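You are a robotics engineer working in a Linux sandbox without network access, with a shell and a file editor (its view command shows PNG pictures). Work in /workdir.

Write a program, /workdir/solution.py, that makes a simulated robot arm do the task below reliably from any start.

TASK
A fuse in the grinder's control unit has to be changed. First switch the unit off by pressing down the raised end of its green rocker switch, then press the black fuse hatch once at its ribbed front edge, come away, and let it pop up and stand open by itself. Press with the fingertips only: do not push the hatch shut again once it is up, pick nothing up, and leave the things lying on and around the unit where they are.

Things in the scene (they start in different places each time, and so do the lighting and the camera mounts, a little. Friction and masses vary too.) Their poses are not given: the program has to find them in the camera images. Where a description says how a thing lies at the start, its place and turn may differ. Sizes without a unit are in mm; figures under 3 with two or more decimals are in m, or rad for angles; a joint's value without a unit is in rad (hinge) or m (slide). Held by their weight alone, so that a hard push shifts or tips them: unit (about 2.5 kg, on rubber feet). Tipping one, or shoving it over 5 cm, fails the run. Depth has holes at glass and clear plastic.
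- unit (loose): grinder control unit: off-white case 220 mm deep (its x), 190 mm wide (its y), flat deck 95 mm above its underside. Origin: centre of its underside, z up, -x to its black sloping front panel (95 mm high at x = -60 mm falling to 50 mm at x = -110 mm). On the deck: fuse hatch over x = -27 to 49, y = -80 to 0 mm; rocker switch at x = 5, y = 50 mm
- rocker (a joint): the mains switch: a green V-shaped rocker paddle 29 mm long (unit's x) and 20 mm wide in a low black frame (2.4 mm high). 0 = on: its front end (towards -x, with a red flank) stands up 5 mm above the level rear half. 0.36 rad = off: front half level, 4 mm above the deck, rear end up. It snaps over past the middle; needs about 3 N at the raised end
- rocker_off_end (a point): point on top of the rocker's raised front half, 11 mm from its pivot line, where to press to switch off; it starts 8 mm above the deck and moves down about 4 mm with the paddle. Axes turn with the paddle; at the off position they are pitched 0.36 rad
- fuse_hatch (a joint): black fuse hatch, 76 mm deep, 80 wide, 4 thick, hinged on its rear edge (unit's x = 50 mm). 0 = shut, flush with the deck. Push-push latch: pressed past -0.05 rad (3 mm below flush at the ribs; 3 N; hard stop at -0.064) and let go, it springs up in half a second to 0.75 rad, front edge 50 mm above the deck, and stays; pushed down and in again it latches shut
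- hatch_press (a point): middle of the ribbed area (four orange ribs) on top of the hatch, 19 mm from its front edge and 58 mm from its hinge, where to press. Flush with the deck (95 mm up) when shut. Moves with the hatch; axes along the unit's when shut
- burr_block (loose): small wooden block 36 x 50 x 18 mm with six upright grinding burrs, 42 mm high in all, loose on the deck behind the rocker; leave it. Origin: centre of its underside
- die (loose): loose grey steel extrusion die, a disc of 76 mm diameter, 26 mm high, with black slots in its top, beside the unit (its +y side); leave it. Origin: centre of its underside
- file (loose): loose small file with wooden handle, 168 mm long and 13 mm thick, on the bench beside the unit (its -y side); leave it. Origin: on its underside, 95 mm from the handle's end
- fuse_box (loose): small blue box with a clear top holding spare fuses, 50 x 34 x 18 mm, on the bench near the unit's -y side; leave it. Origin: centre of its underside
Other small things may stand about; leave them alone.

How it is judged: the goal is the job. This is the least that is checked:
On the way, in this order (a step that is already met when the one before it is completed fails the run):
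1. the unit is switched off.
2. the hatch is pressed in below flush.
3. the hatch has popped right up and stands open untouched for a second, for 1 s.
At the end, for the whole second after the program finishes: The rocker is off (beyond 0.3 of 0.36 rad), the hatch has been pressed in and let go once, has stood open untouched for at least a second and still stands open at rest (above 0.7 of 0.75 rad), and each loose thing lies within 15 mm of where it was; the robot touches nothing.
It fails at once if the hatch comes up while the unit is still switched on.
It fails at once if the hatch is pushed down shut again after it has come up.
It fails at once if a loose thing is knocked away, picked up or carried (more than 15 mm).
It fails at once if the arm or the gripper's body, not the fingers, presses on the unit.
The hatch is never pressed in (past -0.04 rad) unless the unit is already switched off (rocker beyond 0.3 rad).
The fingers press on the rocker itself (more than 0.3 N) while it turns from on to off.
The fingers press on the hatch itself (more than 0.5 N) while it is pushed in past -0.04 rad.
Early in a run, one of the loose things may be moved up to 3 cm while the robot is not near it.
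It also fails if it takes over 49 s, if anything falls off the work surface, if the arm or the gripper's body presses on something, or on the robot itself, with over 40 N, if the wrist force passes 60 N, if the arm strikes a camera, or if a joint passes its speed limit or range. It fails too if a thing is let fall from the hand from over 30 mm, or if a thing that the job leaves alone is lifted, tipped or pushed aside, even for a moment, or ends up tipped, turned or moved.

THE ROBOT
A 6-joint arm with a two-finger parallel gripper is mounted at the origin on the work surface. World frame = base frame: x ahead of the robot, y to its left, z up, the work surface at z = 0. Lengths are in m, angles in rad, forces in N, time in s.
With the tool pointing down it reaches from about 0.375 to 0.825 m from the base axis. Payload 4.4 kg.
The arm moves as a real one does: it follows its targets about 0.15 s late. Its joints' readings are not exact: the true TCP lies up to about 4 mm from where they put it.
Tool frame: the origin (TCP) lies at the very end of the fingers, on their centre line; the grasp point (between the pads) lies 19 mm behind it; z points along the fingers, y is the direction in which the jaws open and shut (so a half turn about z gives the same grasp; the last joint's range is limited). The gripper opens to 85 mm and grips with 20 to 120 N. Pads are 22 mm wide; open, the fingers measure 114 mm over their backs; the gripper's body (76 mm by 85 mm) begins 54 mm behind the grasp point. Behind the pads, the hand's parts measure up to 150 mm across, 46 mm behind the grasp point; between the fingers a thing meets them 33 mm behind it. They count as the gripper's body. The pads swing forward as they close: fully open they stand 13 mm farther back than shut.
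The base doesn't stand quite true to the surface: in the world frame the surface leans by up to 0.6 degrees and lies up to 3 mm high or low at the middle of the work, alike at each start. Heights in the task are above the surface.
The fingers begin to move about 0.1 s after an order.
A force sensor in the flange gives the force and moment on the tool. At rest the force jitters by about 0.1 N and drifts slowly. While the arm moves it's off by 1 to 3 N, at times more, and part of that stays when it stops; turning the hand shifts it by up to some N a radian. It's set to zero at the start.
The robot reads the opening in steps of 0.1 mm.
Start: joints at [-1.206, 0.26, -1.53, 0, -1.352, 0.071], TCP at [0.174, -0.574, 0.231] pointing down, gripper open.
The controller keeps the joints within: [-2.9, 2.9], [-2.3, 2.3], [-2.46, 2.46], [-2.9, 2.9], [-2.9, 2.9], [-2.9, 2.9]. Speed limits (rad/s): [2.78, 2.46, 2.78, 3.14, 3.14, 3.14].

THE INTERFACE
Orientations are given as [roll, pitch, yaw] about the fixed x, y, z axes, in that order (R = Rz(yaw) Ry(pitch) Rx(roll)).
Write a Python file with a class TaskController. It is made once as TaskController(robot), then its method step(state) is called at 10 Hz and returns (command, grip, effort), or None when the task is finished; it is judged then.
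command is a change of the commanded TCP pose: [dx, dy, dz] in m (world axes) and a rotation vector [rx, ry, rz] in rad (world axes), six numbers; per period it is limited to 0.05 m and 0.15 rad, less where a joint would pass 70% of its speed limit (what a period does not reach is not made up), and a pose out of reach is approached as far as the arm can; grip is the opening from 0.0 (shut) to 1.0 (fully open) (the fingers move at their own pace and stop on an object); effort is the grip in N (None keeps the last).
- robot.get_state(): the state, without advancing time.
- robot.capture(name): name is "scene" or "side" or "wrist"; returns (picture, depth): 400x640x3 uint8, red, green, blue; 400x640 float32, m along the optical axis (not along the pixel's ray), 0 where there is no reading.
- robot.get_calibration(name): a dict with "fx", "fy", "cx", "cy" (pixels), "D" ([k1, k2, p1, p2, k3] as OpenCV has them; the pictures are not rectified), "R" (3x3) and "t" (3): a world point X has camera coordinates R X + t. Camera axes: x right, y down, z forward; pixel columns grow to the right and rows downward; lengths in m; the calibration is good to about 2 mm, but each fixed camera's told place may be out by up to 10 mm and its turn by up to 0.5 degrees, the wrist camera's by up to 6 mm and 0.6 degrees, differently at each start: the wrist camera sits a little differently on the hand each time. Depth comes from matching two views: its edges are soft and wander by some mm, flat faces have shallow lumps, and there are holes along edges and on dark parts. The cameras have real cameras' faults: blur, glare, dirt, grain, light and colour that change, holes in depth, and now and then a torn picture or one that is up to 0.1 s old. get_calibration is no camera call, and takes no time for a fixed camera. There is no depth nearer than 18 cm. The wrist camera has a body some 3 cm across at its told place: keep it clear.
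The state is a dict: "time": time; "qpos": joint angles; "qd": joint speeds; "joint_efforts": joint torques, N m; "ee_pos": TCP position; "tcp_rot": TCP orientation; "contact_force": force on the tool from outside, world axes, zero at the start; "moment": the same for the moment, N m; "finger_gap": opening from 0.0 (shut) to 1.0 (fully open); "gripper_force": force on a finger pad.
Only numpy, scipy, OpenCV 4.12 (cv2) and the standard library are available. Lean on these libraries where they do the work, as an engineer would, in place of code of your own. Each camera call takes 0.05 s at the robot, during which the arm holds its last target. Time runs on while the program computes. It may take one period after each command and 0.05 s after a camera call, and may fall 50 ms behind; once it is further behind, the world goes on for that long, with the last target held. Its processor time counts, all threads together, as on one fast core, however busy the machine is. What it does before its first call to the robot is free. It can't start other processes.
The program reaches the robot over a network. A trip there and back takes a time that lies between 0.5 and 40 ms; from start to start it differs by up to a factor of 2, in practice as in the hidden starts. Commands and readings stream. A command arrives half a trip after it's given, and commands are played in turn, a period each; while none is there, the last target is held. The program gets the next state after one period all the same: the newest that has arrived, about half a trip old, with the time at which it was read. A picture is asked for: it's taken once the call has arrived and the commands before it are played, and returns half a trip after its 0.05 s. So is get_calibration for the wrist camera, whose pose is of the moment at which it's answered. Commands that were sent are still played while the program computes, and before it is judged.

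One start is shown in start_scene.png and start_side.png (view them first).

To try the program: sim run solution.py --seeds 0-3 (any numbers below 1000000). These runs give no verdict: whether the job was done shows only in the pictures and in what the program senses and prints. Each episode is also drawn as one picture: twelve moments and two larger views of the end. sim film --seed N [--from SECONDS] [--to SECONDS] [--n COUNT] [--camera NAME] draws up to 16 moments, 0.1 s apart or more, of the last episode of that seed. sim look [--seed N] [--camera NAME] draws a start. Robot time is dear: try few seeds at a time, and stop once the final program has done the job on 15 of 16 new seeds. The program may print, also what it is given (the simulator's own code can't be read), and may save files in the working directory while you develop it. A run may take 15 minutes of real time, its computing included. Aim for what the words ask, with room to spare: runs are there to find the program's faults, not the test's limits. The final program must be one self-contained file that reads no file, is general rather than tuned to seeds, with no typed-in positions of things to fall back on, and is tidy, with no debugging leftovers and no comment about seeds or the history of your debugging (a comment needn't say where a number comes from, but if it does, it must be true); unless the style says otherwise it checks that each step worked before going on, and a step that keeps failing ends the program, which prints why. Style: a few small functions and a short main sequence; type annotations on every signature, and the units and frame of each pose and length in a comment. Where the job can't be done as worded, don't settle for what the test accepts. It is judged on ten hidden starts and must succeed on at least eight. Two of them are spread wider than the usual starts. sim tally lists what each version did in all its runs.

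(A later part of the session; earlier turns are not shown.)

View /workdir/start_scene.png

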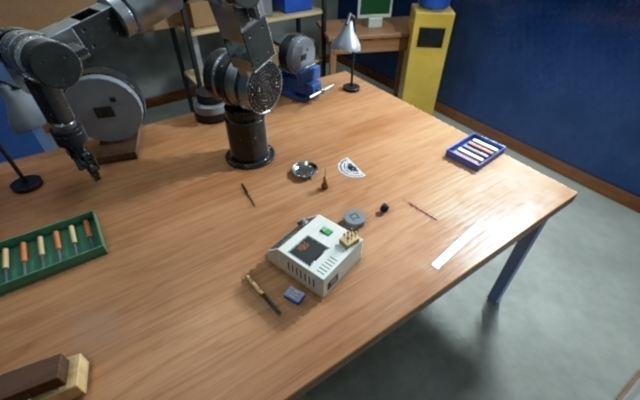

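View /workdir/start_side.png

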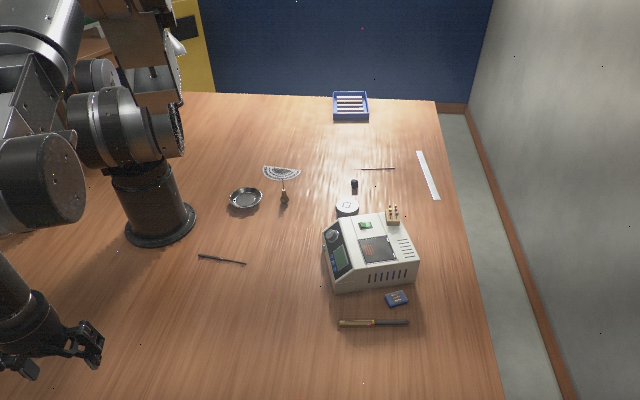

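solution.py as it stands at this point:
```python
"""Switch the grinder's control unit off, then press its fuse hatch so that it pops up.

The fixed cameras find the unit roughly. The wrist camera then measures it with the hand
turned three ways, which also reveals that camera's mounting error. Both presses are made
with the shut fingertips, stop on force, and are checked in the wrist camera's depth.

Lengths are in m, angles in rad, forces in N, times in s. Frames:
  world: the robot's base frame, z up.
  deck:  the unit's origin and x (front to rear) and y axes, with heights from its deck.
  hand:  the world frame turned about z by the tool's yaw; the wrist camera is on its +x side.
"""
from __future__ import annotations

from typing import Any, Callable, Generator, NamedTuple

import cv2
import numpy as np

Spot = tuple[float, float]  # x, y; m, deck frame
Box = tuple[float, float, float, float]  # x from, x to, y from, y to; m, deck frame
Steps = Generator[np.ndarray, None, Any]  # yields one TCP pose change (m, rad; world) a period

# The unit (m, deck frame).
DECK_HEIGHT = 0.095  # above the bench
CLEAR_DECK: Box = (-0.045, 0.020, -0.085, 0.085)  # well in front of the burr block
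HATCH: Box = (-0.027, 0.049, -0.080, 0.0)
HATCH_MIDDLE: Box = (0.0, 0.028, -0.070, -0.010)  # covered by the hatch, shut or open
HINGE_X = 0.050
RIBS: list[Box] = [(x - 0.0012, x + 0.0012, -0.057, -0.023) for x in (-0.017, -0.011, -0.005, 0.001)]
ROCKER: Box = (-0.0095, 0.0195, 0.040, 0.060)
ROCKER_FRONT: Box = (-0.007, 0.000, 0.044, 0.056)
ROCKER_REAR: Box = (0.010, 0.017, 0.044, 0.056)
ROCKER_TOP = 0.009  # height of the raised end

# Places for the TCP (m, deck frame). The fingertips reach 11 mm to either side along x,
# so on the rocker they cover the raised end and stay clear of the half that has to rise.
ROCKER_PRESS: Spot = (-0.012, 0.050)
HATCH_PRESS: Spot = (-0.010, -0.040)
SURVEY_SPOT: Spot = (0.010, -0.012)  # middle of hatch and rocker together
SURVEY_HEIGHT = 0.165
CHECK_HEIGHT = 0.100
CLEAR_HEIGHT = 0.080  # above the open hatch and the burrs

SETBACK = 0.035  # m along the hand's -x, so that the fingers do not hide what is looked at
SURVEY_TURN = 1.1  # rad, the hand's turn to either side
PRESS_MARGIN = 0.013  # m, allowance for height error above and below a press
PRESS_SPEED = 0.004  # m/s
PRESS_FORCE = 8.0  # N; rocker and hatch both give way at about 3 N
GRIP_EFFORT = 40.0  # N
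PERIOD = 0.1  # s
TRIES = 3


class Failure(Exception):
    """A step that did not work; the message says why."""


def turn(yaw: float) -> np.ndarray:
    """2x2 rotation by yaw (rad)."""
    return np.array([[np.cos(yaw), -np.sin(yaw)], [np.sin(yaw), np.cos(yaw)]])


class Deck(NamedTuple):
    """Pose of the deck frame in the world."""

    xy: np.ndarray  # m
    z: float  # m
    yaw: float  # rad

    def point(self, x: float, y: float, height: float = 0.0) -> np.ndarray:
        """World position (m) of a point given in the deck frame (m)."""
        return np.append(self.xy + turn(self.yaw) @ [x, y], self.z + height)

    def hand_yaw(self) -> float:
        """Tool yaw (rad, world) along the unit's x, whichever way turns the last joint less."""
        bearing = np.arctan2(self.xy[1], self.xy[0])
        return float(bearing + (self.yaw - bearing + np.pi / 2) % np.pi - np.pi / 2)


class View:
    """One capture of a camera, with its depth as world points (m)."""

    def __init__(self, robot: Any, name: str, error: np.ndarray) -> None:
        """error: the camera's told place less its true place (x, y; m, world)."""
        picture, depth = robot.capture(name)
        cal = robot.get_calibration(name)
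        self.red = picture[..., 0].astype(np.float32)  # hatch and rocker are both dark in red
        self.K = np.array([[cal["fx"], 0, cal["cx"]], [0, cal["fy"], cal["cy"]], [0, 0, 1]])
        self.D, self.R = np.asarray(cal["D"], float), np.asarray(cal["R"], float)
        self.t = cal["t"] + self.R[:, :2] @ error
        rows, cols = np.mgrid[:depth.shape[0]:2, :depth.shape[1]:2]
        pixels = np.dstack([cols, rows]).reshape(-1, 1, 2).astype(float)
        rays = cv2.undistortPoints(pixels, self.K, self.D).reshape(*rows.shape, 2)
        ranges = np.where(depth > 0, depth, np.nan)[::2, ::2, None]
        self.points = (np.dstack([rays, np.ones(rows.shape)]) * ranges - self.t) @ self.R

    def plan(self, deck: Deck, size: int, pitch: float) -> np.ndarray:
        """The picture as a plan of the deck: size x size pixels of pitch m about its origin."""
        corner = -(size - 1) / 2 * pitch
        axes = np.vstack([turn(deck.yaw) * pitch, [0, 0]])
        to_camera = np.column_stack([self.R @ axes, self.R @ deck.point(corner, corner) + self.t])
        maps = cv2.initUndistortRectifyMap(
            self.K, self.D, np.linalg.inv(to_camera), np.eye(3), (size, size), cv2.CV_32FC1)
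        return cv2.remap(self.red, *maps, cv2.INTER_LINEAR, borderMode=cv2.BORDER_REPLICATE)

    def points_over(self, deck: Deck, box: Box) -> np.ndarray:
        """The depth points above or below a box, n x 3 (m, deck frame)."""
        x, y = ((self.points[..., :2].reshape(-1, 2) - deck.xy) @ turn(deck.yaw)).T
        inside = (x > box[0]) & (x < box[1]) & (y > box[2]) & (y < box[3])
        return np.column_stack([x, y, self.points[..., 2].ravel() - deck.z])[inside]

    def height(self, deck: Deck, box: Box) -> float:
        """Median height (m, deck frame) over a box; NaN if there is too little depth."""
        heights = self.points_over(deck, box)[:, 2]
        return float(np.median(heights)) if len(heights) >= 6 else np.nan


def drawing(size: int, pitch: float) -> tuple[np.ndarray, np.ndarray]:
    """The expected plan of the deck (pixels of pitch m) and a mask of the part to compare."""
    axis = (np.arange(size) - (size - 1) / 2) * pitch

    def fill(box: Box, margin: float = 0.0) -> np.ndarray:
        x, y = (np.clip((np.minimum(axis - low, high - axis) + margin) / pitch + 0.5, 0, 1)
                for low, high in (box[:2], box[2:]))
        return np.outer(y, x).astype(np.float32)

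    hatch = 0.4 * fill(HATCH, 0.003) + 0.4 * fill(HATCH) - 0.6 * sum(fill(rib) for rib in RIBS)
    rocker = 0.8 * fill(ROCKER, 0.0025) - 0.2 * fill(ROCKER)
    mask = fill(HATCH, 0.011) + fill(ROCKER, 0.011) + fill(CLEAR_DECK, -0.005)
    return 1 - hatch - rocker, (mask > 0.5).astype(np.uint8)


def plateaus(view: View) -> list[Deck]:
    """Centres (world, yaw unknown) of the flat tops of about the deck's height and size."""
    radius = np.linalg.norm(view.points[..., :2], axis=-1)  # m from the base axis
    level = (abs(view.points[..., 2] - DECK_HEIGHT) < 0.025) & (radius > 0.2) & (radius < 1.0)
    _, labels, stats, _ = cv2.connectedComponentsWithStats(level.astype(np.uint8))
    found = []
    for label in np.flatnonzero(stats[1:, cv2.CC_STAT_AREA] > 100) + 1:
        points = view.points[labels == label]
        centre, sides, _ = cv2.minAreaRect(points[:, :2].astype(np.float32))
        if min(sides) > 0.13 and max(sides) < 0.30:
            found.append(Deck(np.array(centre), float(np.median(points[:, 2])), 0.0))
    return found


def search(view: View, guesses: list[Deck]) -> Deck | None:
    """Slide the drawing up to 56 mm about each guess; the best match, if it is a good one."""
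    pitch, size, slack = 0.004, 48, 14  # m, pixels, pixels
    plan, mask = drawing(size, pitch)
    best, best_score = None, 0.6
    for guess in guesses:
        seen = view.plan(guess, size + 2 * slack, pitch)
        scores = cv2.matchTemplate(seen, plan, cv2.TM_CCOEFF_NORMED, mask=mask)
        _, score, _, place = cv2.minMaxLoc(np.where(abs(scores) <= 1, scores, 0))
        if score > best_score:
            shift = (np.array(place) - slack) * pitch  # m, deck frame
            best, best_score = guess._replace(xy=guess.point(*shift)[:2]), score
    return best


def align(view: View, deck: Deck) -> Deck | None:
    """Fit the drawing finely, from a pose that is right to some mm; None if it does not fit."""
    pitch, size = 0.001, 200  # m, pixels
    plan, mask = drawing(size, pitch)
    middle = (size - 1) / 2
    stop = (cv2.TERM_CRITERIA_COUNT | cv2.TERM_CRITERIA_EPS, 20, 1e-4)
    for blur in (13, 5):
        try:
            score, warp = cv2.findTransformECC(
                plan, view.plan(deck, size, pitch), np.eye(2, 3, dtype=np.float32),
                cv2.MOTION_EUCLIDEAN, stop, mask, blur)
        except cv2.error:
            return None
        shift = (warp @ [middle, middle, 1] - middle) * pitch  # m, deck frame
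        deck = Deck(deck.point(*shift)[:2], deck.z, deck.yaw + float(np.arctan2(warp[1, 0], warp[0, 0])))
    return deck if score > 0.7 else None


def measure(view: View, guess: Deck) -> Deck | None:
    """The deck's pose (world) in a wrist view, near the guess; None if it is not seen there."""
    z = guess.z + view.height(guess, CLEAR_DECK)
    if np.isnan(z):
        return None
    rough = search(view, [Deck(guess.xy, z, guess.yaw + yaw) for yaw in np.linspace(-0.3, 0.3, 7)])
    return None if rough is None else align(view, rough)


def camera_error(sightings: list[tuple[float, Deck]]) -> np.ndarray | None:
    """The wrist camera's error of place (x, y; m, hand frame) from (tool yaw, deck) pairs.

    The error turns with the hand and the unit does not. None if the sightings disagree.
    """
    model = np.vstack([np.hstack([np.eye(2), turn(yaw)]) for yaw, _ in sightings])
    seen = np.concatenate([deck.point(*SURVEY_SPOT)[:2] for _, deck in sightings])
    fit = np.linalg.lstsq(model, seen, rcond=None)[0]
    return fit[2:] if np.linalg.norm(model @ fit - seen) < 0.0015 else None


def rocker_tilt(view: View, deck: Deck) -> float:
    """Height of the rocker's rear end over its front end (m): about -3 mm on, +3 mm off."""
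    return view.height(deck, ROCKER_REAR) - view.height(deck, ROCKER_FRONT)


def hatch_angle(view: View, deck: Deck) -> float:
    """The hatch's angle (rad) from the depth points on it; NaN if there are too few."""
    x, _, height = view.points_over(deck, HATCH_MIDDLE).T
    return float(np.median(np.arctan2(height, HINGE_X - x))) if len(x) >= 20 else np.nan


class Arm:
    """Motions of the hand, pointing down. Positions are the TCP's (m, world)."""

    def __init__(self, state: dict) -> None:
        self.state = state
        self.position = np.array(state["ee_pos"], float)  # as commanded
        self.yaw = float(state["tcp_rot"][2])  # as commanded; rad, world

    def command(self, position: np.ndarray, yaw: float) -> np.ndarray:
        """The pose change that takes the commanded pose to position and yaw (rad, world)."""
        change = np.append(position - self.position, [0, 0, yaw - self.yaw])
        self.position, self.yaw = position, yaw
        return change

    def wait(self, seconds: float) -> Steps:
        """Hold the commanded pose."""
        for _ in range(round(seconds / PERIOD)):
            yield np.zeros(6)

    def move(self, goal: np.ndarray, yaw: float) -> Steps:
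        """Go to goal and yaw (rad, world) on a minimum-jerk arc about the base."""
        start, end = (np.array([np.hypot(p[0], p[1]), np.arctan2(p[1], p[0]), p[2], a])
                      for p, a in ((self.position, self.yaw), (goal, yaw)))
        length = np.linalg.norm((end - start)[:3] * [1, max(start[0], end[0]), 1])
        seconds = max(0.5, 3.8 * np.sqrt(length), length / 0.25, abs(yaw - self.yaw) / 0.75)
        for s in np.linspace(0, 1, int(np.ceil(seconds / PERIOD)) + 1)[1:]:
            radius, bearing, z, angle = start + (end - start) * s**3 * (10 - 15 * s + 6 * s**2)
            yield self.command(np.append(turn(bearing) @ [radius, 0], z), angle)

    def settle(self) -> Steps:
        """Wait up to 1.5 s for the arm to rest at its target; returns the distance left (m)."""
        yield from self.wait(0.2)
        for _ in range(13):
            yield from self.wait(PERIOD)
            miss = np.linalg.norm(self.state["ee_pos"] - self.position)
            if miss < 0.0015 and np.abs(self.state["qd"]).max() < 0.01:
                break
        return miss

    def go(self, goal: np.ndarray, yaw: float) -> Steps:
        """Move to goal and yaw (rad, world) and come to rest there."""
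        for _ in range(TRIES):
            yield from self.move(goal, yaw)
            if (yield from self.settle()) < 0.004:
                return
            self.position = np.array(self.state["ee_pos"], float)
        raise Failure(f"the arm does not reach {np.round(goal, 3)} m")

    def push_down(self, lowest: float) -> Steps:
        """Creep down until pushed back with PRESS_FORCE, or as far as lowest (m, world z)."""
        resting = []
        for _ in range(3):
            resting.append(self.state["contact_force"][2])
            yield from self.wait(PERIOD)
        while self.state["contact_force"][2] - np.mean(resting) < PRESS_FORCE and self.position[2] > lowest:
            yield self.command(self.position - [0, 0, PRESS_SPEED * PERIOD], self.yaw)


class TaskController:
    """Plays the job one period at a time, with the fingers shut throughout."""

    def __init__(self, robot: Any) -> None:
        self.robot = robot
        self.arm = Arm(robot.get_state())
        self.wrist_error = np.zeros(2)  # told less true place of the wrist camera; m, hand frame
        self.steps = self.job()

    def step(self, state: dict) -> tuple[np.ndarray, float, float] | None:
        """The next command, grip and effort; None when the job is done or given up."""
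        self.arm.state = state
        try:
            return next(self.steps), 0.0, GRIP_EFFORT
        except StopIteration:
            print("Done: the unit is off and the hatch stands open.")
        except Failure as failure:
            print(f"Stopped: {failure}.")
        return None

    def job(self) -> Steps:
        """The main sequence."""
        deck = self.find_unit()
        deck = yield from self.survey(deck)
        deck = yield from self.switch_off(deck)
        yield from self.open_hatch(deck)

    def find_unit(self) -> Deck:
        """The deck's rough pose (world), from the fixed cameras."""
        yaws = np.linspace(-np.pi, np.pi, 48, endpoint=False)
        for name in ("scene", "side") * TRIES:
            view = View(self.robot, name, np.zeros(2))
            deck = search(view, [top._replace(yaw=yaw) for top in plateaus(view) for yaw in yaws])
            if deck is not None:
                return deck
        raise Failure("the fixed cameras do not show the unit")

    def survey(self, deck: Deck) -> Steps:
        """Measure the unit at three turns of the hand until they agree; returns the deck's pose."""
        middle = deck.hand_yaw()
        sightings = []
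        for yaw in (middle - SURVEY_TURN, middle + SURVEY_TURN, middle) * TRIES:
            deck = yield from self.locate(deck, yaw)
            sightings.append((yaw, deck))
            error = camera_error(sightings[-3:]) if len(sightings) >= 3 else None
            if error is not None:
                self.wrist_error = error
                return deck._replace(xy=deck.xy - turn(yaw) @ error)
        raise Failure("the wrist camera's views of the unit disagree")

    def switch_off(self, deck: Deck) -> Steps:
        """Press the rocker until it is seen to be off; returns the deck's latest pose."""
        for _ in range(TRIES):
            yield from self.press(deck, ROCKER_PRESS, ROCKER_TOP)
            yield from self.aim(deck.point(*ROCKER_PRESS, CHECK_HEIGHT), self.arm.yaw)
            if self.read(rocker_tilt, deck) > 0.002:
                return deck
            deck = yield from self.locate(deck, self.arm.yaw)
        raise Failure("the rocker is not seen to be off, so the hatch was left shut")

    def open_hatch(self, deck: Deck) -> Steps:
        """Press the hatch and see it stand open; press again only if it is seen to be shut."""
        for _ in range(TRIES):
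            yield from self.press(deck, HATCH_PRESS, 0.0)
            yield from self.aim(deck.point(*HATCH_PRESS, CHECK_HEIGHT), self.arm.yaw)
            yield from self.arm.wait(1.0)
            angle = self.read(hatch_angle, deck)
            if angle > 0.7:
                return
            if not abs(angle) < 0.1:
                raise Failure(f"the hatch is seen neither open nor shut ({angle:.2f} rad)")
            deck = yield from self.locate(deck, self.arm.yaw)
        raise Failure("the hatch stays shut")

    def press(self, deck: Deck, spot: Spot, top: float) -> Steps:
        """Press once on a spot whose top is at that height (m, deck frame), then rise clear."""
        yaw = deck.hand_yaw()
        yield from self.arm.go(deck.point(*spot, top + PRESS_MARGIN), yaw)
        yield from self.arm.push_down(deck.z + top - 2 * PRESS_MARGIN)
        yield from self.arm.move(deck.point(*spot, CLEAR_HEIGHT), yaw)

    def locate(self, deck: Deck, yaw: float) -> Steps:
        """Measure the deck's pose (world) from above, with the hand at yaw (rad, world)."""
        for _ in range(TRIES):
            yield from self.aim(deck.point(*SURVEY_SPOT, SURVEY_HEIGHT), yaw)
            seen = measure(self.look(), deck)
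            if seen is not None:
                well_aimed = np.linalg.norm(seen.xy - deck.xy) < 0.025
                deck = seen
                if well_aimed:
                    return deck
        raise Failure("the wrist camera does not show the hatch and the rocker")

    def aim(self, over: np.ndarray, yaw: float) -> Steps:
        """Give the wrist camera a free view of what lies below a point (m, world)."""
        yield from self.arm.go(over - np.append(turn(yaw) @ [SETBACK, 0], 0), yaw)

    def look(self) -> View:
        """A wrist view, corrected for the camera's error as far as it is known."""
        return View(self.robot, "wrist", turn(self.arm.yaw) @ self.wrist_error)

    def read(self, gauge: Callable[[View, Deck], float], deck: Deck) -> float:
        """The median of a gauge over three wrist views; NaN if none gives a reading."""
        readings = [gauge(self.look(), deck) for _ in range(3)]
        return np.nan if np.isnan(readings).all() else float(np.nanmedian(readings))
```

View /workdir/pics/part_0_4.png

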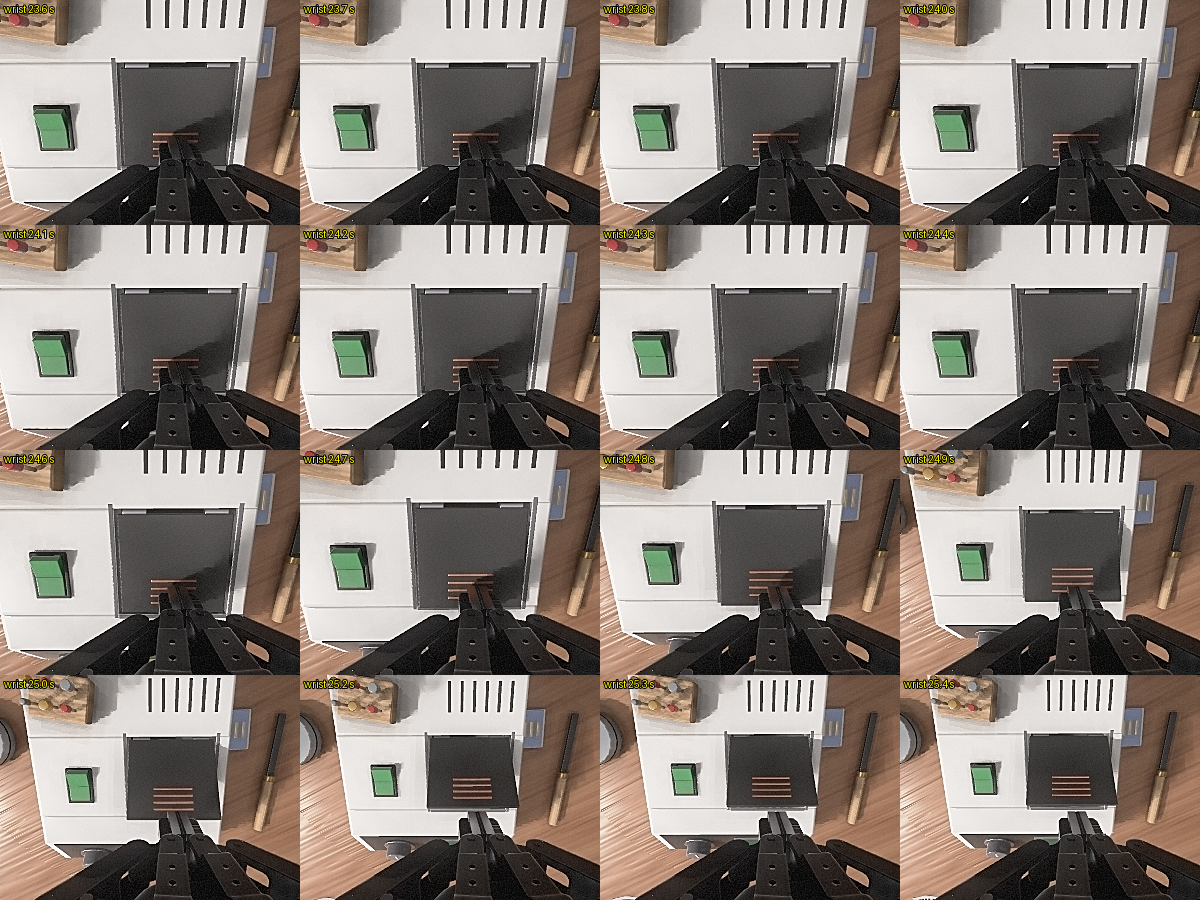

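```bash
cd /workdir; sim film --seed 4 --from 23.7 --to 24.4 --n 2 --camera wrist; sim film --seed 7 --from 26.8 --to 28.3 --n 16 --camera wrist; ls -lat pics | head -4; python3 -c "
import cv2,glob
for f in glob.glob('pics/part*'): print(f,cv2.imread(f).shape)"
```

```text
picture: /workdir/pics/part_1_4.png
picture: /workdir/pics/part_2_7.png
total 25184
-rw-r--r-- 1 agent agent 1474162 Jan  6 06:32 part_2_7.png
drwxr-xr-x 2 agent agent    4096 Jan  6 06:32 .
-rw-r--r-- 1 agent agent  781761 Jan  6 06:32 part_1_4.png
pics/part_0_4.png (900, 1200, 3)
pics/part_2_7.png (900, 1200, 3)
pics/part_1_4.png (450, 1200, 3)
```

```bash
cd /workdir; python3 -c "
import cv2,numpy as np
im=cv2.imread('pics/part_2_7.png')
fr=[im[r*225:(r+1)*225,c*300:(c+1)*300] for r in range(4) for c in range(4)]
t=[cv2.resize(f[50:180,100:260],None,fx=3,fy=3,interpolation=cv2.INTER_CUBIC) for f in fr]
cv2.imwrite('a.png',np.vstack([np.hstack(t[i*4:i*4+4]) for i in range(4)]))
"
```

View /workdir/pics/part_1_4.png

View /workdir/a.png

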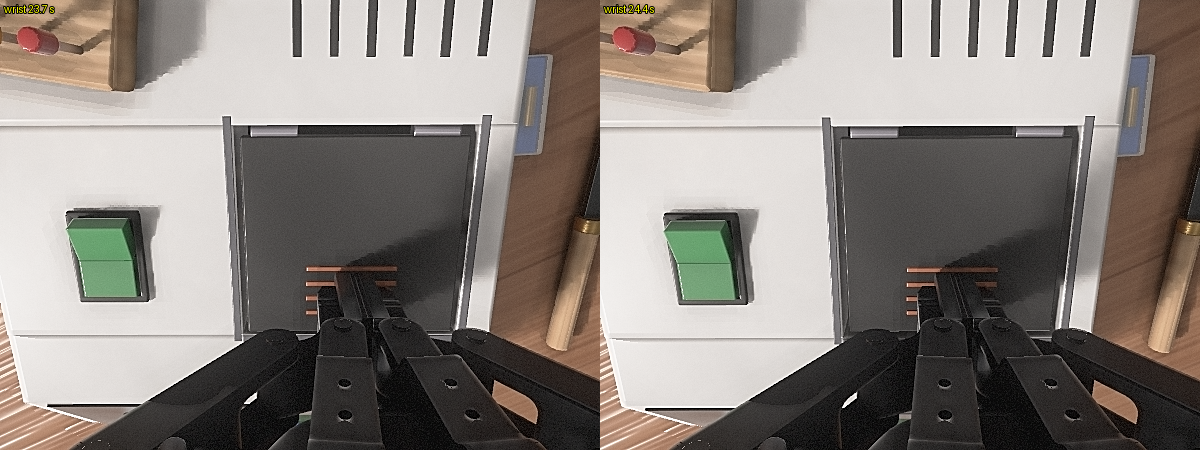

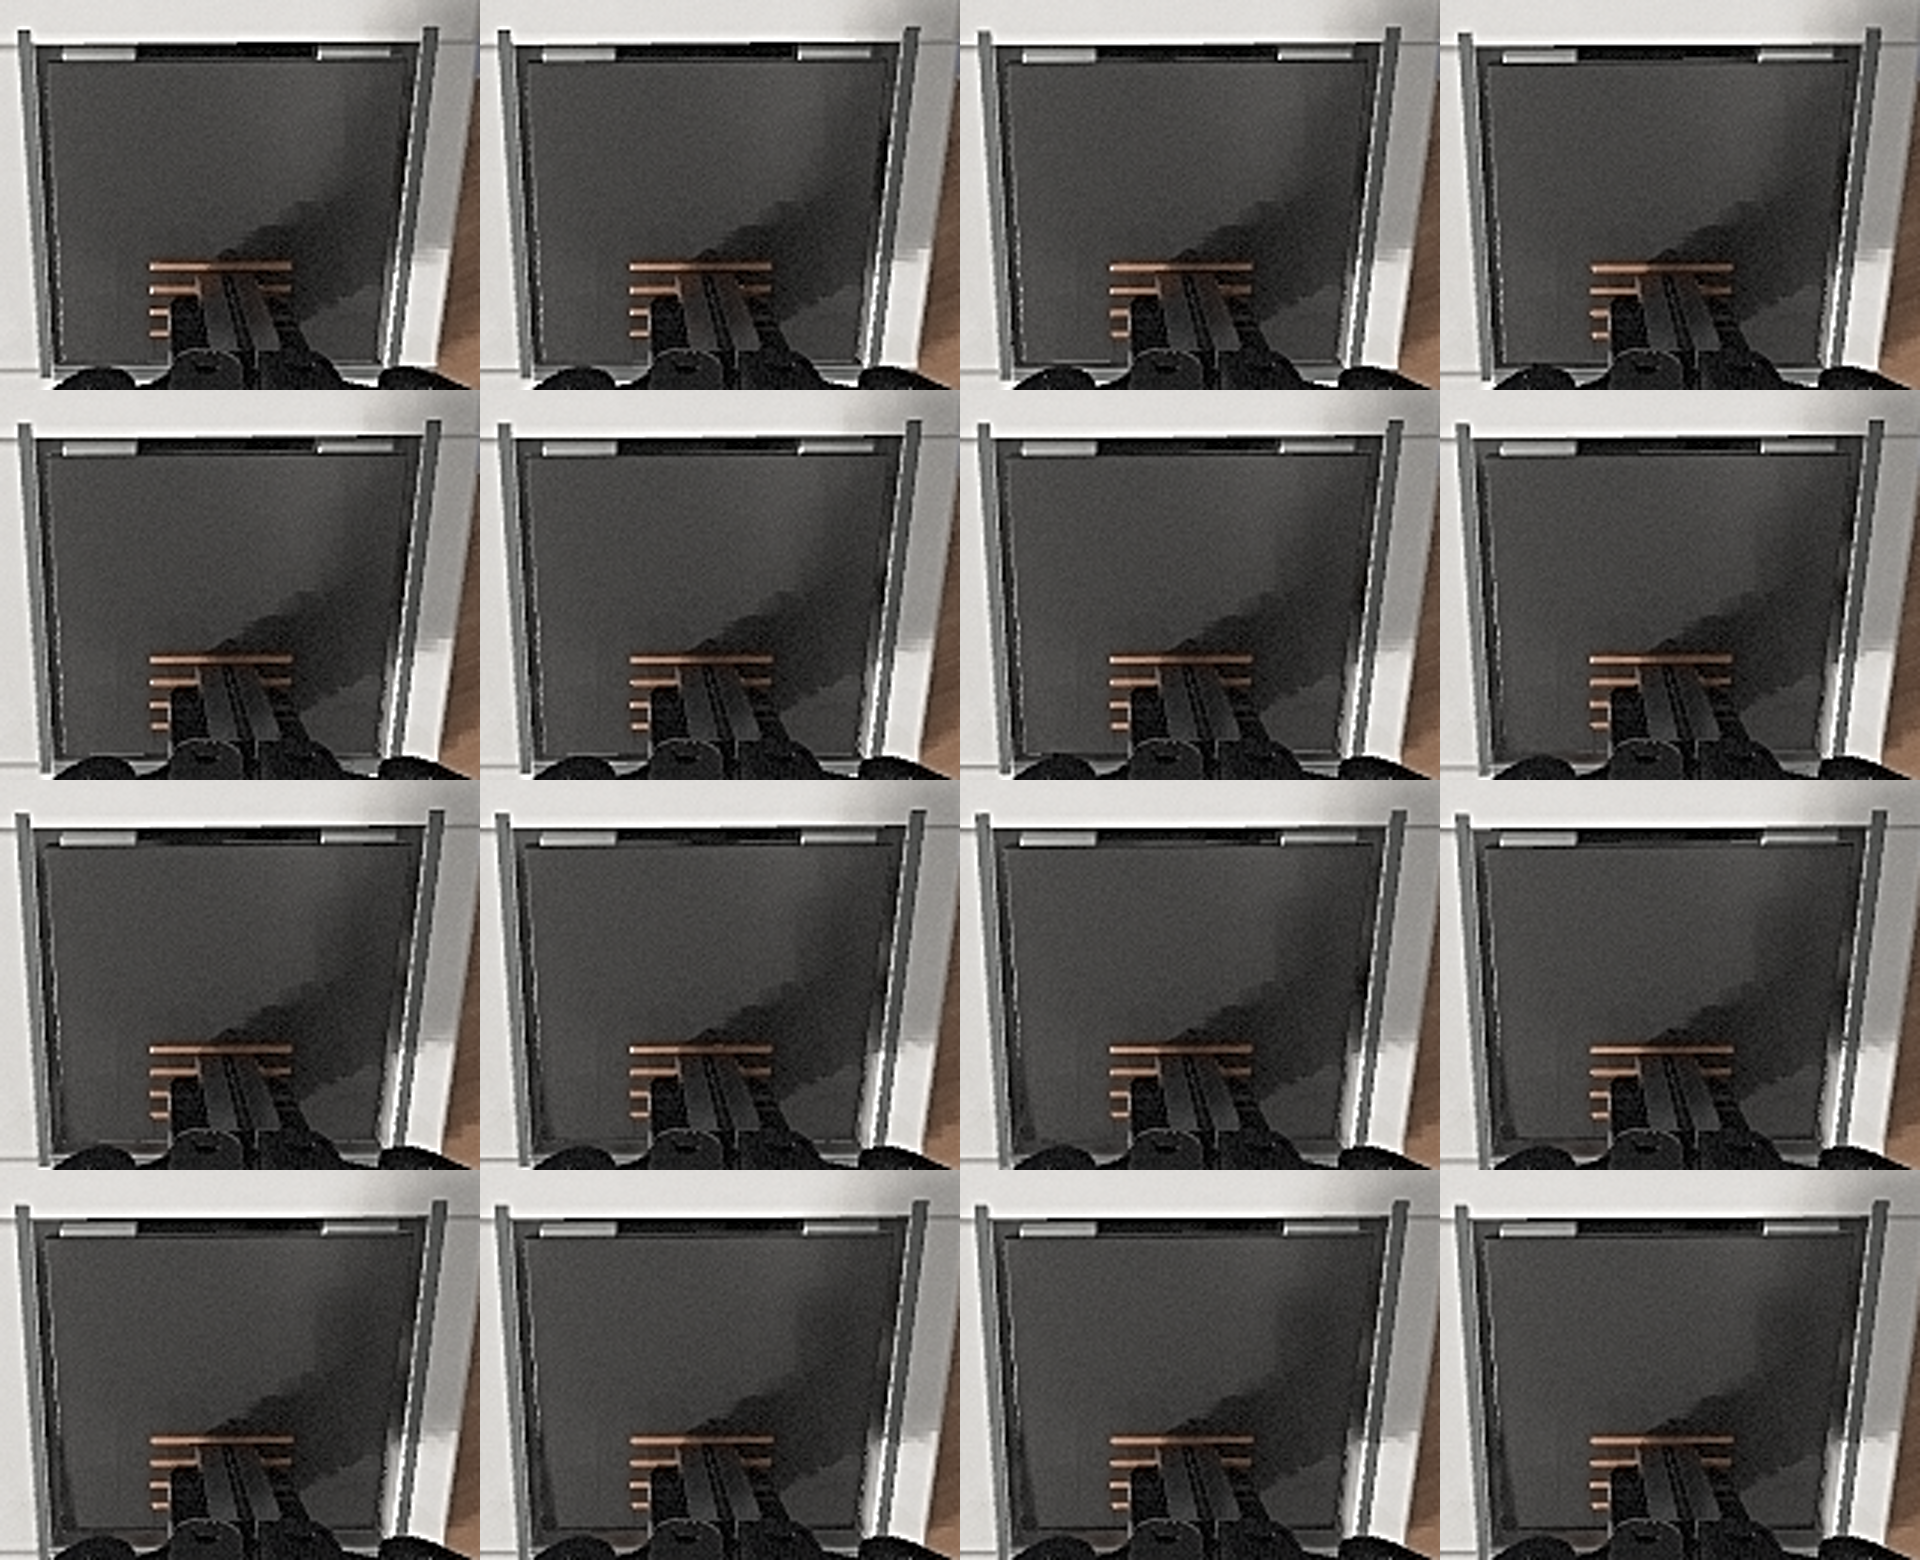

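```bash
cd /workdir; mk(){ cat dev.py - > $1 <<E

HATCH_PRESS=$2
B2=TaskController
class TaskController(B2):
    def open_hatch(s,d):
        global PRESS_FORCE,PRESS_SPEED,PRESS_MARGIN
        PRESS_FORCE=17.;PRESS_SPEED=.002;PRESS_MARGIN=.009
        n=len(s.log)
        yield from s.press(d,HATCH_PRESS,0.)
        L=[l[0] for l in s.log[n:]]; F=np.array([l['contact_force'][2] for l in L]); i=int(np.argmax(F))
        print(' '.join(f"{l['ee_pos'][2]*1e3:.1f}:{l['contact_force'][2]:.1f}" for l in L[i-36:i+3]))
        yield from s.arm.wait(.5)
        s.read(hatch_angle,d)
E
}; mk e1.py "(-0.010,-0.040)"; mk e2.py "(-0.006,-0.040)"; mk e3.py "(-0.010,-0.012)"; for e in e1 e2 e3; do sim run $e.py --seeds 4; done
```

```text
seed 4: ran (29.63 s, 0.98 s of it while the program computed)
  peaks (forces smoothed over 0.04 s; joint_speed as a share of its limit): {'wrist_N': 20.52, 'joint_speed': 0.45}
  printed:
    rough [0.5068 0.0032] -22 1
    ecc [0.96, 0.96, 0.95] err [-1.2  0.8] res 0.13 yaws [-27.1 -27.3 -27.1] [0.5113 0.0075]
    press at [ 0.2 -0.5  8.1] F 13.7 t 16.9
    rocker_tilt 0.0032
    press at [ 0.2 -0.7  0. ] F 20.2 t 26.8
    96.8:0.0 96.2:0.6 96.0:0.0 96.0:0.1 95.6:0.1 95.2:-0.3 95.0:2.0 94.9:2.0 94.9:2.2 94.9:2.5 94.9:1.9 94.8:1.9 94.4:2.3 94.0:2.2 93.9:2.8 93.6:5.1 93.3:2.6 93.2:2.1 93.2:2.5 93.0:2.2 92.6:2.7 92.2:2.5 92.0:2.5 92.0:2.4 91.6:2.6 91.4:2.7 91.4:2.4 91.3:3.9 91.0:9.3 90.7:12.6 90.6:14.3 90.6:15.2 90.5:16.2 90.4:18.8 90.3:20.0 90.3:20.0 90.3:20.2 90.9:9.3 94.5:0.3
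    hatch_angle 0.7824
    Done: the unit is off and the hatch stands open.
    /workdir/data/d_1799217231.653.pkl
seed 4 drawn, picture: /workdir/pics/film_18_4.png
1 run
seed 4: ran (29.33 s, 0.98 s of it while the program computed)
  peaks (forces smoothed over 0.04 s; joint_speed as a share of its limit): {'wrist_N': 19.15, 'joint_speed': 0.45}
  printed:
    rough [0.5068 0.0032] -22 1
    ecc [0.96, 0.96, 0.95] err [-1.2  0.8] res 0.13 yaws [-27.1 -27.3 -27.1] [0.5113 0.0075]
    press at [ 0.2 -0.5  8.1] F 13.7 t 16.9
    rocker_tilt 0.0032
    press at [ 0.2 -0.7  0.5] F 19.6 t 26.3
    98.0:0.2 97.6:0.5 97.1:0.3 96.9:0.1 96.9:-0.2 96.9:-0.0 96.5:0.6 96.1:-0.1 96.0:0.1 95.5:0.1 95.1:-0.2 95.0:2.3 95.0:2.2 95.0:2.3 95.0:2.6 95.0:2.2 94.8:2.2 94.3:2.6 94.0:2.9 93.9:3.8 93.7:6.2 93.3:2.7 93.2:2.0 93.2:2.4 92.9:2.4 92.4:3.0 92.2:2.7 92.1:2.8 92.1:2.7 92.1:2.8 91.7:2.9 91.5:5.1 91.2:10.4 91.0:15.1 90.9:16.0 90.8:17.8 90.8:19.6 90.7:18.9 90.7:19.0
    hatch_angle 0.7834
    Done: the unit is off and the hatch stands open.
    /workdir/data/d_1799217277.794.pkl
seed 4 drawn, picture: /workdir/pics/film_19_4.png
1 run
seed 4: ran (29.63 s, 0.98 s of it while the program computed)
  peaks (forces smoothed over 0.04 s; joint_speed as a share of its limit): {'wrist_N': 20.54, 'joint_speed': 0.45}
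  printed:
    rough [0.5068 0.0032] -22 1
    ecc [0.96, 0.96, 0.95] err [-1.2  0.8] res 0.13 yaws [-27.1 -27.3 -27.1] [0.5113 0.0075]
    press at [ 0.2 -0.5  8.1] F 13.7 t 16.9
    rocker_tilt 0.0032
    press at [ 0.3 -0.7 -0.2] F 20.5 t 26.7
    96.7:-0.1 96.5:0.1 96.0:0.6 95.9:0.3 95.8:0.3 95.4:0.2 95.0:0.8 94.8:2.3 94.8:2.1 94.8:2.1 94.8:2.6 94.8:2.1 94.6:2.1 94.2:2.5 93.8:2.6 93.7:3.5 93.4:5.9 93.0:2.7 93.0:2.3 93.0:2.6 92.7:2.2 92.3:2.8 91.9:2.5 91.8:2.6 91.8:2.5 91.8:2.5 91.7:2.7 91.3:3.5 91.0:7.4 90.6:12.2 90.5:13.7 90.5:15.1 90.4:16.4 90.3:17.0 90.2:19.1 90.1:20.3 90.0:20.5 90.0:20.3 90.6:11.3
    hatch_angle 0.7812
    Done: the unit is off and the hatch stands open.
    /workdir/data/d_1799217328.284.pkl
seed 4 drawn, picture: /workdir/pics/film_20_4.png
1 run
```

```bash
cd /workdir; sed 's/PRESS_FORCE=17.;PRESS_SPEED=.002;PRESS_MARGIN=.009/PRESS_FORCE=21./' e1.py > e4.py; sim run e4.py --seeds 4
```

```text
seed 4: ran (28.24 s, 0.89 s of it while the program computed)
  peaks (forces smoothed over 0.04 s; joint_speed as a share of its limit): {'wrist_N': 26.46, 'joint_speed': 0.45}
  printed:
    rough [0.5068 0.0032] -22 1
    ecc [0.96, 0.96, 0.95] err [-1.2  0.8] res 0.13 yaws [-27.1 -27.3 -27.1] [0.5113 0.0075]
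    press at [ 0.2 -0.5  8.1] F 13.5 t 16.7
    rocker_tilt 0.003
    press at [ 0.5 -0.7 -0.4] F 26.1 t 25.4
    102.6:0.6 101.9:0.2 101.5:0.8 101.3:0.5 101.1:0.1 100.9:0.0 100.2:0.5 99.4:-0.1 99.0:0.3 98.7:0.0 98.5:0.4 98.2:-0.0 97.9:0.2 97.7:0.3 96.9:0.1 96.2:0.4 95.8:0.5 95.5:0.7 95.3:0.1 95.0:1.5 94.7:2.2 94.4:2.7 93.9:2.7 93.2:3.0 92.9:3.0 92.6:3.1 92.3:2.9 92.0:2.7 91.3:4.2 91.0:9.6 90.8:12.5 90.6:15.4 90.4:18.4 90.2:22.1 90.0:25.5 89.9:25.9 89.9:26.1 90.6:13.9 94.2:-0.3
    hatch_angle 0.7835
    Done: the unit is off and the hatch stands open.
    /workdir/data/d_1799217396.383.pkl
seed 4 drawn, picture: /workdir/pics/film_21_4.png
1 run
```

```bash
cd /workdir; sim run e4.py --seeds 4
```

```text
seed 4: ran (28.33 s, 0.98 s of it while the program computed)
  peaks (forces smoothed over 0.04 s; joint_speed as a share of its limit): {'wrist_N': 26.53, 'joint_speed': 0.45}
  printed:
    rough [0.5068 0.0032] -22 1
    ecc [0.96, 0.96, 0.95] err [-1.2  0.8] res 0.13 yaws [-27.1 -27.3 -27.1] [0.5113 0.0075]
    press at [ 0.2 -0.5  8.1] F 13.7 t 16.9
    rocker_tilt 0.0032
    press at [ 0.6 -0.5 -0.3] F 26.1 t 25.5
    102.5:0.3 101.9:0.9 101.4:0.5 101.2:0.3 101.1:0.1 100.9:0.2 100.2:0.2 99.4:-0.2 99.0:0.0 98.7:0.4 98.4:0.4 98.2:0.2 97.9:-0.1 97.6:0.2 97.0:0.8 96.2:-0.0 95.8:0.3 95.5:0.3 95.2:-0.1 94.9:2.3 94.7:2.4 94.4:2.4 93.9:3.1 93.3:9.4 93.1:12.4 93.0:15.9 92.6:2.8 91.7:2.5 91.2:6.0 90.9:10.1 90.8:12.5 90.6:14.9 90.4:18.7 90.2:22.4 90.0:25.9 89.9:26.0 89.9:26.1 90.6:14.4 94.2:-0.3
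    hatch_angle 0.783
    Done: the unit is off and the hatch stands open.
    /workdir/data/d_1799217513.803.pkl
seed 4 drawn, picture: /workdir/pics/film_22_4.png
1 run
```

```bash
cd /workdir; python3 - <<'E'
s=open('solution.py').read()
def rep(a,b):
    global s
    assert s.count(a)==1,a
    s=s.replace(a,b)
rep('''PRESS_FORCE = 8.0  # N; rocker and hatch both give way at about 3 N
''','''PRESS_STROKE = 0.003  # m; rocker and hatch both travel at least this far to their stops
TOUCH_FORCE = 1.5  # N, from which the stroke is counted
STOP_FORCE = 8.0  # N, felt at a stop; rocker and hatch both give way at about 3 N
FORCE_LIMIT = 25.0  # N, for a latch that catches part of the way down
''')
a=s.index('    def push_down'); b=s.index('class TaskController')
s=s[:a]+'''    def push_down(self, lowest: float) -> Steps:
        """Creep down to a stop, at most to lowest (m, world z); returns the stroke made (m)."""
        resting = []
        for _ in range(3):
            resting.append(self.state["contact_force"][2])
            yield from self.wait(PERIOD)
        touched = None  # m, world z
        while True:
            force, z = self.state["contact_force"][2] - np.mean(resting), self.state["ee_pos"][2]
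            if touched is None and force > TOUCH_FORCE:
                touched = z
            stroke = 0.0 if touched is None else touched - z
            if force > (STOP_FORCE if stroke > PRESS_STROKE else FORCE_LIMIT) or self.position[2] < lowest:
                return stroke
            yield self.command(self.position - [0, 0, PRESS_SPEED * PERIOD], self.yaw)


'''+s[b:]
rep('''        """Press once on a spot whose top is at that height (m, deck frame), then rise clear."""
''','''        """Press a spot at height top (m, deck frame) and rise clear; returns the stroke (m)."""
''')
rep('''        yield from self.arm.push_down(deck.z + top - 2 * PRESS_MARGIN)
        yield from self.arm.move(deck.point(*spot, CLEAR_HEIGHT), yaw)
''','''        stroke = yield from self.arm.push_down(deck.z + top - 2 * PRESS_STROKE - PRESS_MARGIN)
        eased = self.arm.position + [0, 0, 2 * PRESS_STROKE]  # a quick start would drag the tips
        yield from self.arm.move(eased, yaw)
        yield from self.arm.move(deck.point(*spot, CLEAR_HEIGHT), yaw)
        return stroke
''')
rep('''            yield from self.press(deck, ROCKER_PRESS, ROCKER_TOP)
''','''            stroke = yield from self.press(deck, ROCKER_PRESS, ROCKER_TOP)
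''')
rep('''> 0.002:
                return deck
''','''> 0.0015:
                print(f"Rocker pressed {stroke * 1000:.1f} mm and seen to be off.")
                return deck
''')
rep('''            yield from self.press(deck, HATCH_PRESS, 0.0)
''','''            stroke = yield from self.press(deck, HATCH_PRESS, 0.0)
''')
rep('''            if angle > 0.7:
''','''            if angle > 0.7:
                print(f"Hatch pressed {stroke * 1000:.1f} mm and seen open at {angle:.2f} rad.")
''')
rep('''        except StopIteration:
            print("Done: the unit is off and the hatch stands open.")
        except Failure as failure:
            print(f"Stopped: {failure}.")
        return None
''','''        except StopIteration:
            return None
        except Failure as failure:
            print(f"Stopped: {failure}.")
            return None
''')
rep("with the shut fingertips, stop on force, and are checked in the wrist camera's depth.","with the shut fingertips, down to the stop, and are checked in the wrist camera's depth.")
open('solution.py','w').write(s)
E
sed -i 's/n=len(s.log); yield from super().press(d,spot,top)/n=len(s.log); k=yield from super().press(d,spot,top)/; s/round(L\[i\]\[.time.\],1))$/round(L[i]["time"],1),"lat",max(np.linalg.norm(l["contact_force"][:2]-L[i-20]["contact_force"][:2]) for l in L[i-20:]).round(1)); return k/' mkdev.sh; sh mkdev.sh
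cat dev.py - > f1.py <<'E'

B2=TaskController
class TaskController(B2):
    def find_unit(s):
        d=super().find_unit(); return d._replace(xy=d.xy+[.03,-.022])
    def survey(s,d):
        d=yield from super().survey(d); return d._replace(xy=d.point(-.022,0)[:2])
E
cat dev.py - > f2.py <<'E'

B2=TaskController
class TaskController(B2):
    def find_unit(s):
        d=super().find_unit(); return d._replace(xy=d.xy+[-.025,.03])
Deck.hand_yaw=lambda d: float(d.yaw+np.pi/2*0+(np.pi if d.yaw<np.arctan2(d.xy[1],d.xy[0]) else -np.pi))
def survey(s,deck):
    b=np.arctan2(deck.xy[1],deck.xy[0]); sg=[]
    for yaw in (b-1.1,b,b+1.1):
        deck=yield from s.locate(deck,yaw); sg.append((yaw,deck))
    s.wrist_error=camera_error(sg); deck=deck._replace(xy=deck.xy-turn(yaw)@s.wrist_error)
    return (yield from s.locate(deck,deck.hand_yaw()))
TaskController.survey=survey
E
sim run f1.py --seeds 8; sim run f2.py --seeds 7
```

```text
seed 8: ran (48.98 s, 1.45 s of it while the program computed)
  peaks (forces smoothed over 0.04 s; joint_speed as a share of its limit): {'wrist_N': 48.26, 'joint_speed': 0.46}
  printed:
    rough [0.4949 0.0533] -8 1
    ecc [0.76, 0.96, 0.96, 0.96] err [-3.5  1.4] res 0.26 yaws [-9.1 -9.2 -9.2] [0.476  0.0594]
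    press at [ 0.6 -0.3 -2.8] F 47.3 t 21.4 lat 11.2
    rocker_tilt 0.0083
    Rocker pressed 0.1 mm and seen to be off.
    press at [ 0.6 -0.3 -2.2] F 26.1 t 30.9 lat 8.3
    hatch_angle -0.0037
    press at [ 0.2 -0.2 -5.8] F 14.4 t 44.0 lat 6.6
    hatch_angle 0.786
    Hatch pressed 4.1 mm and seen open at 0.79 rad.
    /workdir/data/d_1799217662.255.pkl
seed 8 drawn, picture: /workdir/pics/film_23_8.png
1 run
seed 7: ran (36.43 s, 0.97 s of it while the program computed)
  peaks (forces smoothed over 0.04 s; joint_speed as a share of its limit): {'wrist_N': 16.06, 'joint_speed': 0.45}
  printed:
    rough [0.4506 0.0365] -22 1
    ecc [0.92, 0.96, 0.96, 0.96] err [-2.8  1.8] res 0.37 yaws [-27.3 -27.5 -27.4] [0.4481 0.03  ]
    press at [-0.  -0.6  0.6] F 16.4 t 21.2 lat 7.5
    rocker_tilt 0.0034
    Rocker pressed 5.0 mm and seen to be off.
    press at [ 0.3 -0.  -7.1] F 14.6 t 31.4 lat 7.1
    hatch_angle 0.7577
    Hatch pressed 3.8 mm and seen open at 0.76 rad.
    /workdir/data/d_1799217749.262.pkl
seed 7 drawn, picture: /workdir/pics/film_24_7.png
1 run
```

```bash
cd /workdir; python3 - <<'E'
s=open('solution.py').read()
def rep(a,b):
    global s
    assert s.count(a)==1,a
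    s=s.replace(a,b)
rep('''            yield from self.aim(deck.point(*ROCKER_PRESS, CHECK_HEIGHT), self.arm.yaw)
            if self.read(rocker_tilt, deck) > 0.0015:
                print(f"Rocker pressed {stroke * 1000:.1f} mm and seen to be off.")
                return deck
            deck = yield from self.locate(deck, self.arm.yaw)
''','''            deck = yield from self.locate(deck, self.arm.yaw)
            if 0.0015 < self.read(rocker_tilt, deck) < 0.005:
                print(f"Rocker pressed {stroke * 1000:.1f} mm and seen to be off.")
                return deck
''')
rep('''            yield self.command(self.position - [0, 0, PRESS_SPEED * PERIOD], self.yaw)
''','''            speed = PRESS_SPEED if force < STOP_FORCE else LOADED_SPEED
            yield self.command(self.position - [0, 0, speed * PERIOD], self.yaw)
''')
rep('''PRESS_SPEED = 0.004  # m/s
''','''PRESS_SPEED = 0.004  # m/s
LOADED_SPEED = 0.0015  # m/s, when pushing harder than STOP_FORCE
''')
rep("CHECK_HEIGHT = 0.100\n","CHECK_HEIGHT = 0.100  # for looking at the open hatch\n")
open('solution.py','w').write(s)
E
sh mkdev.sh
cat dev.py - > f1.py <<'E'

B2=TaskController
class TaskController(B2):
    def survey(s,d):
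        d=yield from super().survey(d); return d._replace(xy=d.point(-.022,0)[:2])
E
sim run f1.py --seeds 8; sim run dev.py --seeds 4
```

```text
seed 8: ran (47.28 s, 0.97 s of it while the program computed)
  peaks (forces smoothed over 0.04 s; joint_speed as a share of its limit): {'wrist_N': 26.56, 'joint_speed': 0.45}
  printed:
    rough [0.4949 0.0533] -8 1
    ecc [0.94, 0.97, 0.96] err [-3.7  1.5] res 0.05 yaws [-9.3 -9.2 -9.1] [0.476  0.0594]
    press at [ 0.7 -0.3 -2.6] F 25.7 t 19.6 lat 7.6
    rocker_tilt -0.0029
    press at [ 0.2 -0.4  1.7] F 16.2 t 31.1 lat 5.4
    rocker_tilt 0.0032
    Rocker pressed 5.1 mm and seen to be off.
    press at [ 0.3 -0.4 -4.1] F 22.4 t 41.3 lat 8.5
    hatch_angle 0.775
    Hatch pressed 3.8 mm and seen open at 0.77 rad.
    /workdir/data/d_1799217882.794.pkl
seed 8 drawn, picture: /workdir/pics/film_25_8.png
1 run
seed 4: ran (31.01 s, 0.68 s of it while the program computed)
  peaks (forces smoothed over 0.04 s; joint_speed as a share of its limit): {'wrist_N': 13.96, 'joint_speed': 0.45}
  printed:
    rough [0.5068 0.0032] -22 1
    ecc [0.96, 0.96, 0.96] err [-1.2  0.8] res 0.16 yaws [-27.1 -27.3 -27.1] [0.5113 0.0075]
    press at [ 0.2 -0.5  8.1] F 13.5 t 16.4 lat 4.5
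    rocker_tilt 0.0036
    Rocker pressed 5.0 mm and seen to be off.
    press at [ 0.3 -0.8  0.5] F 12.7 t 25.5 lat 10.1
    hatch_angle 0.7747
    Hatch pressed 3.8 mm and seen open at 0.77 rad.
    /workdir/data/d_1799217971.770.pkl
seed 4 drawn, picture: /workdir/pics/film_26_4.png
1 run
```

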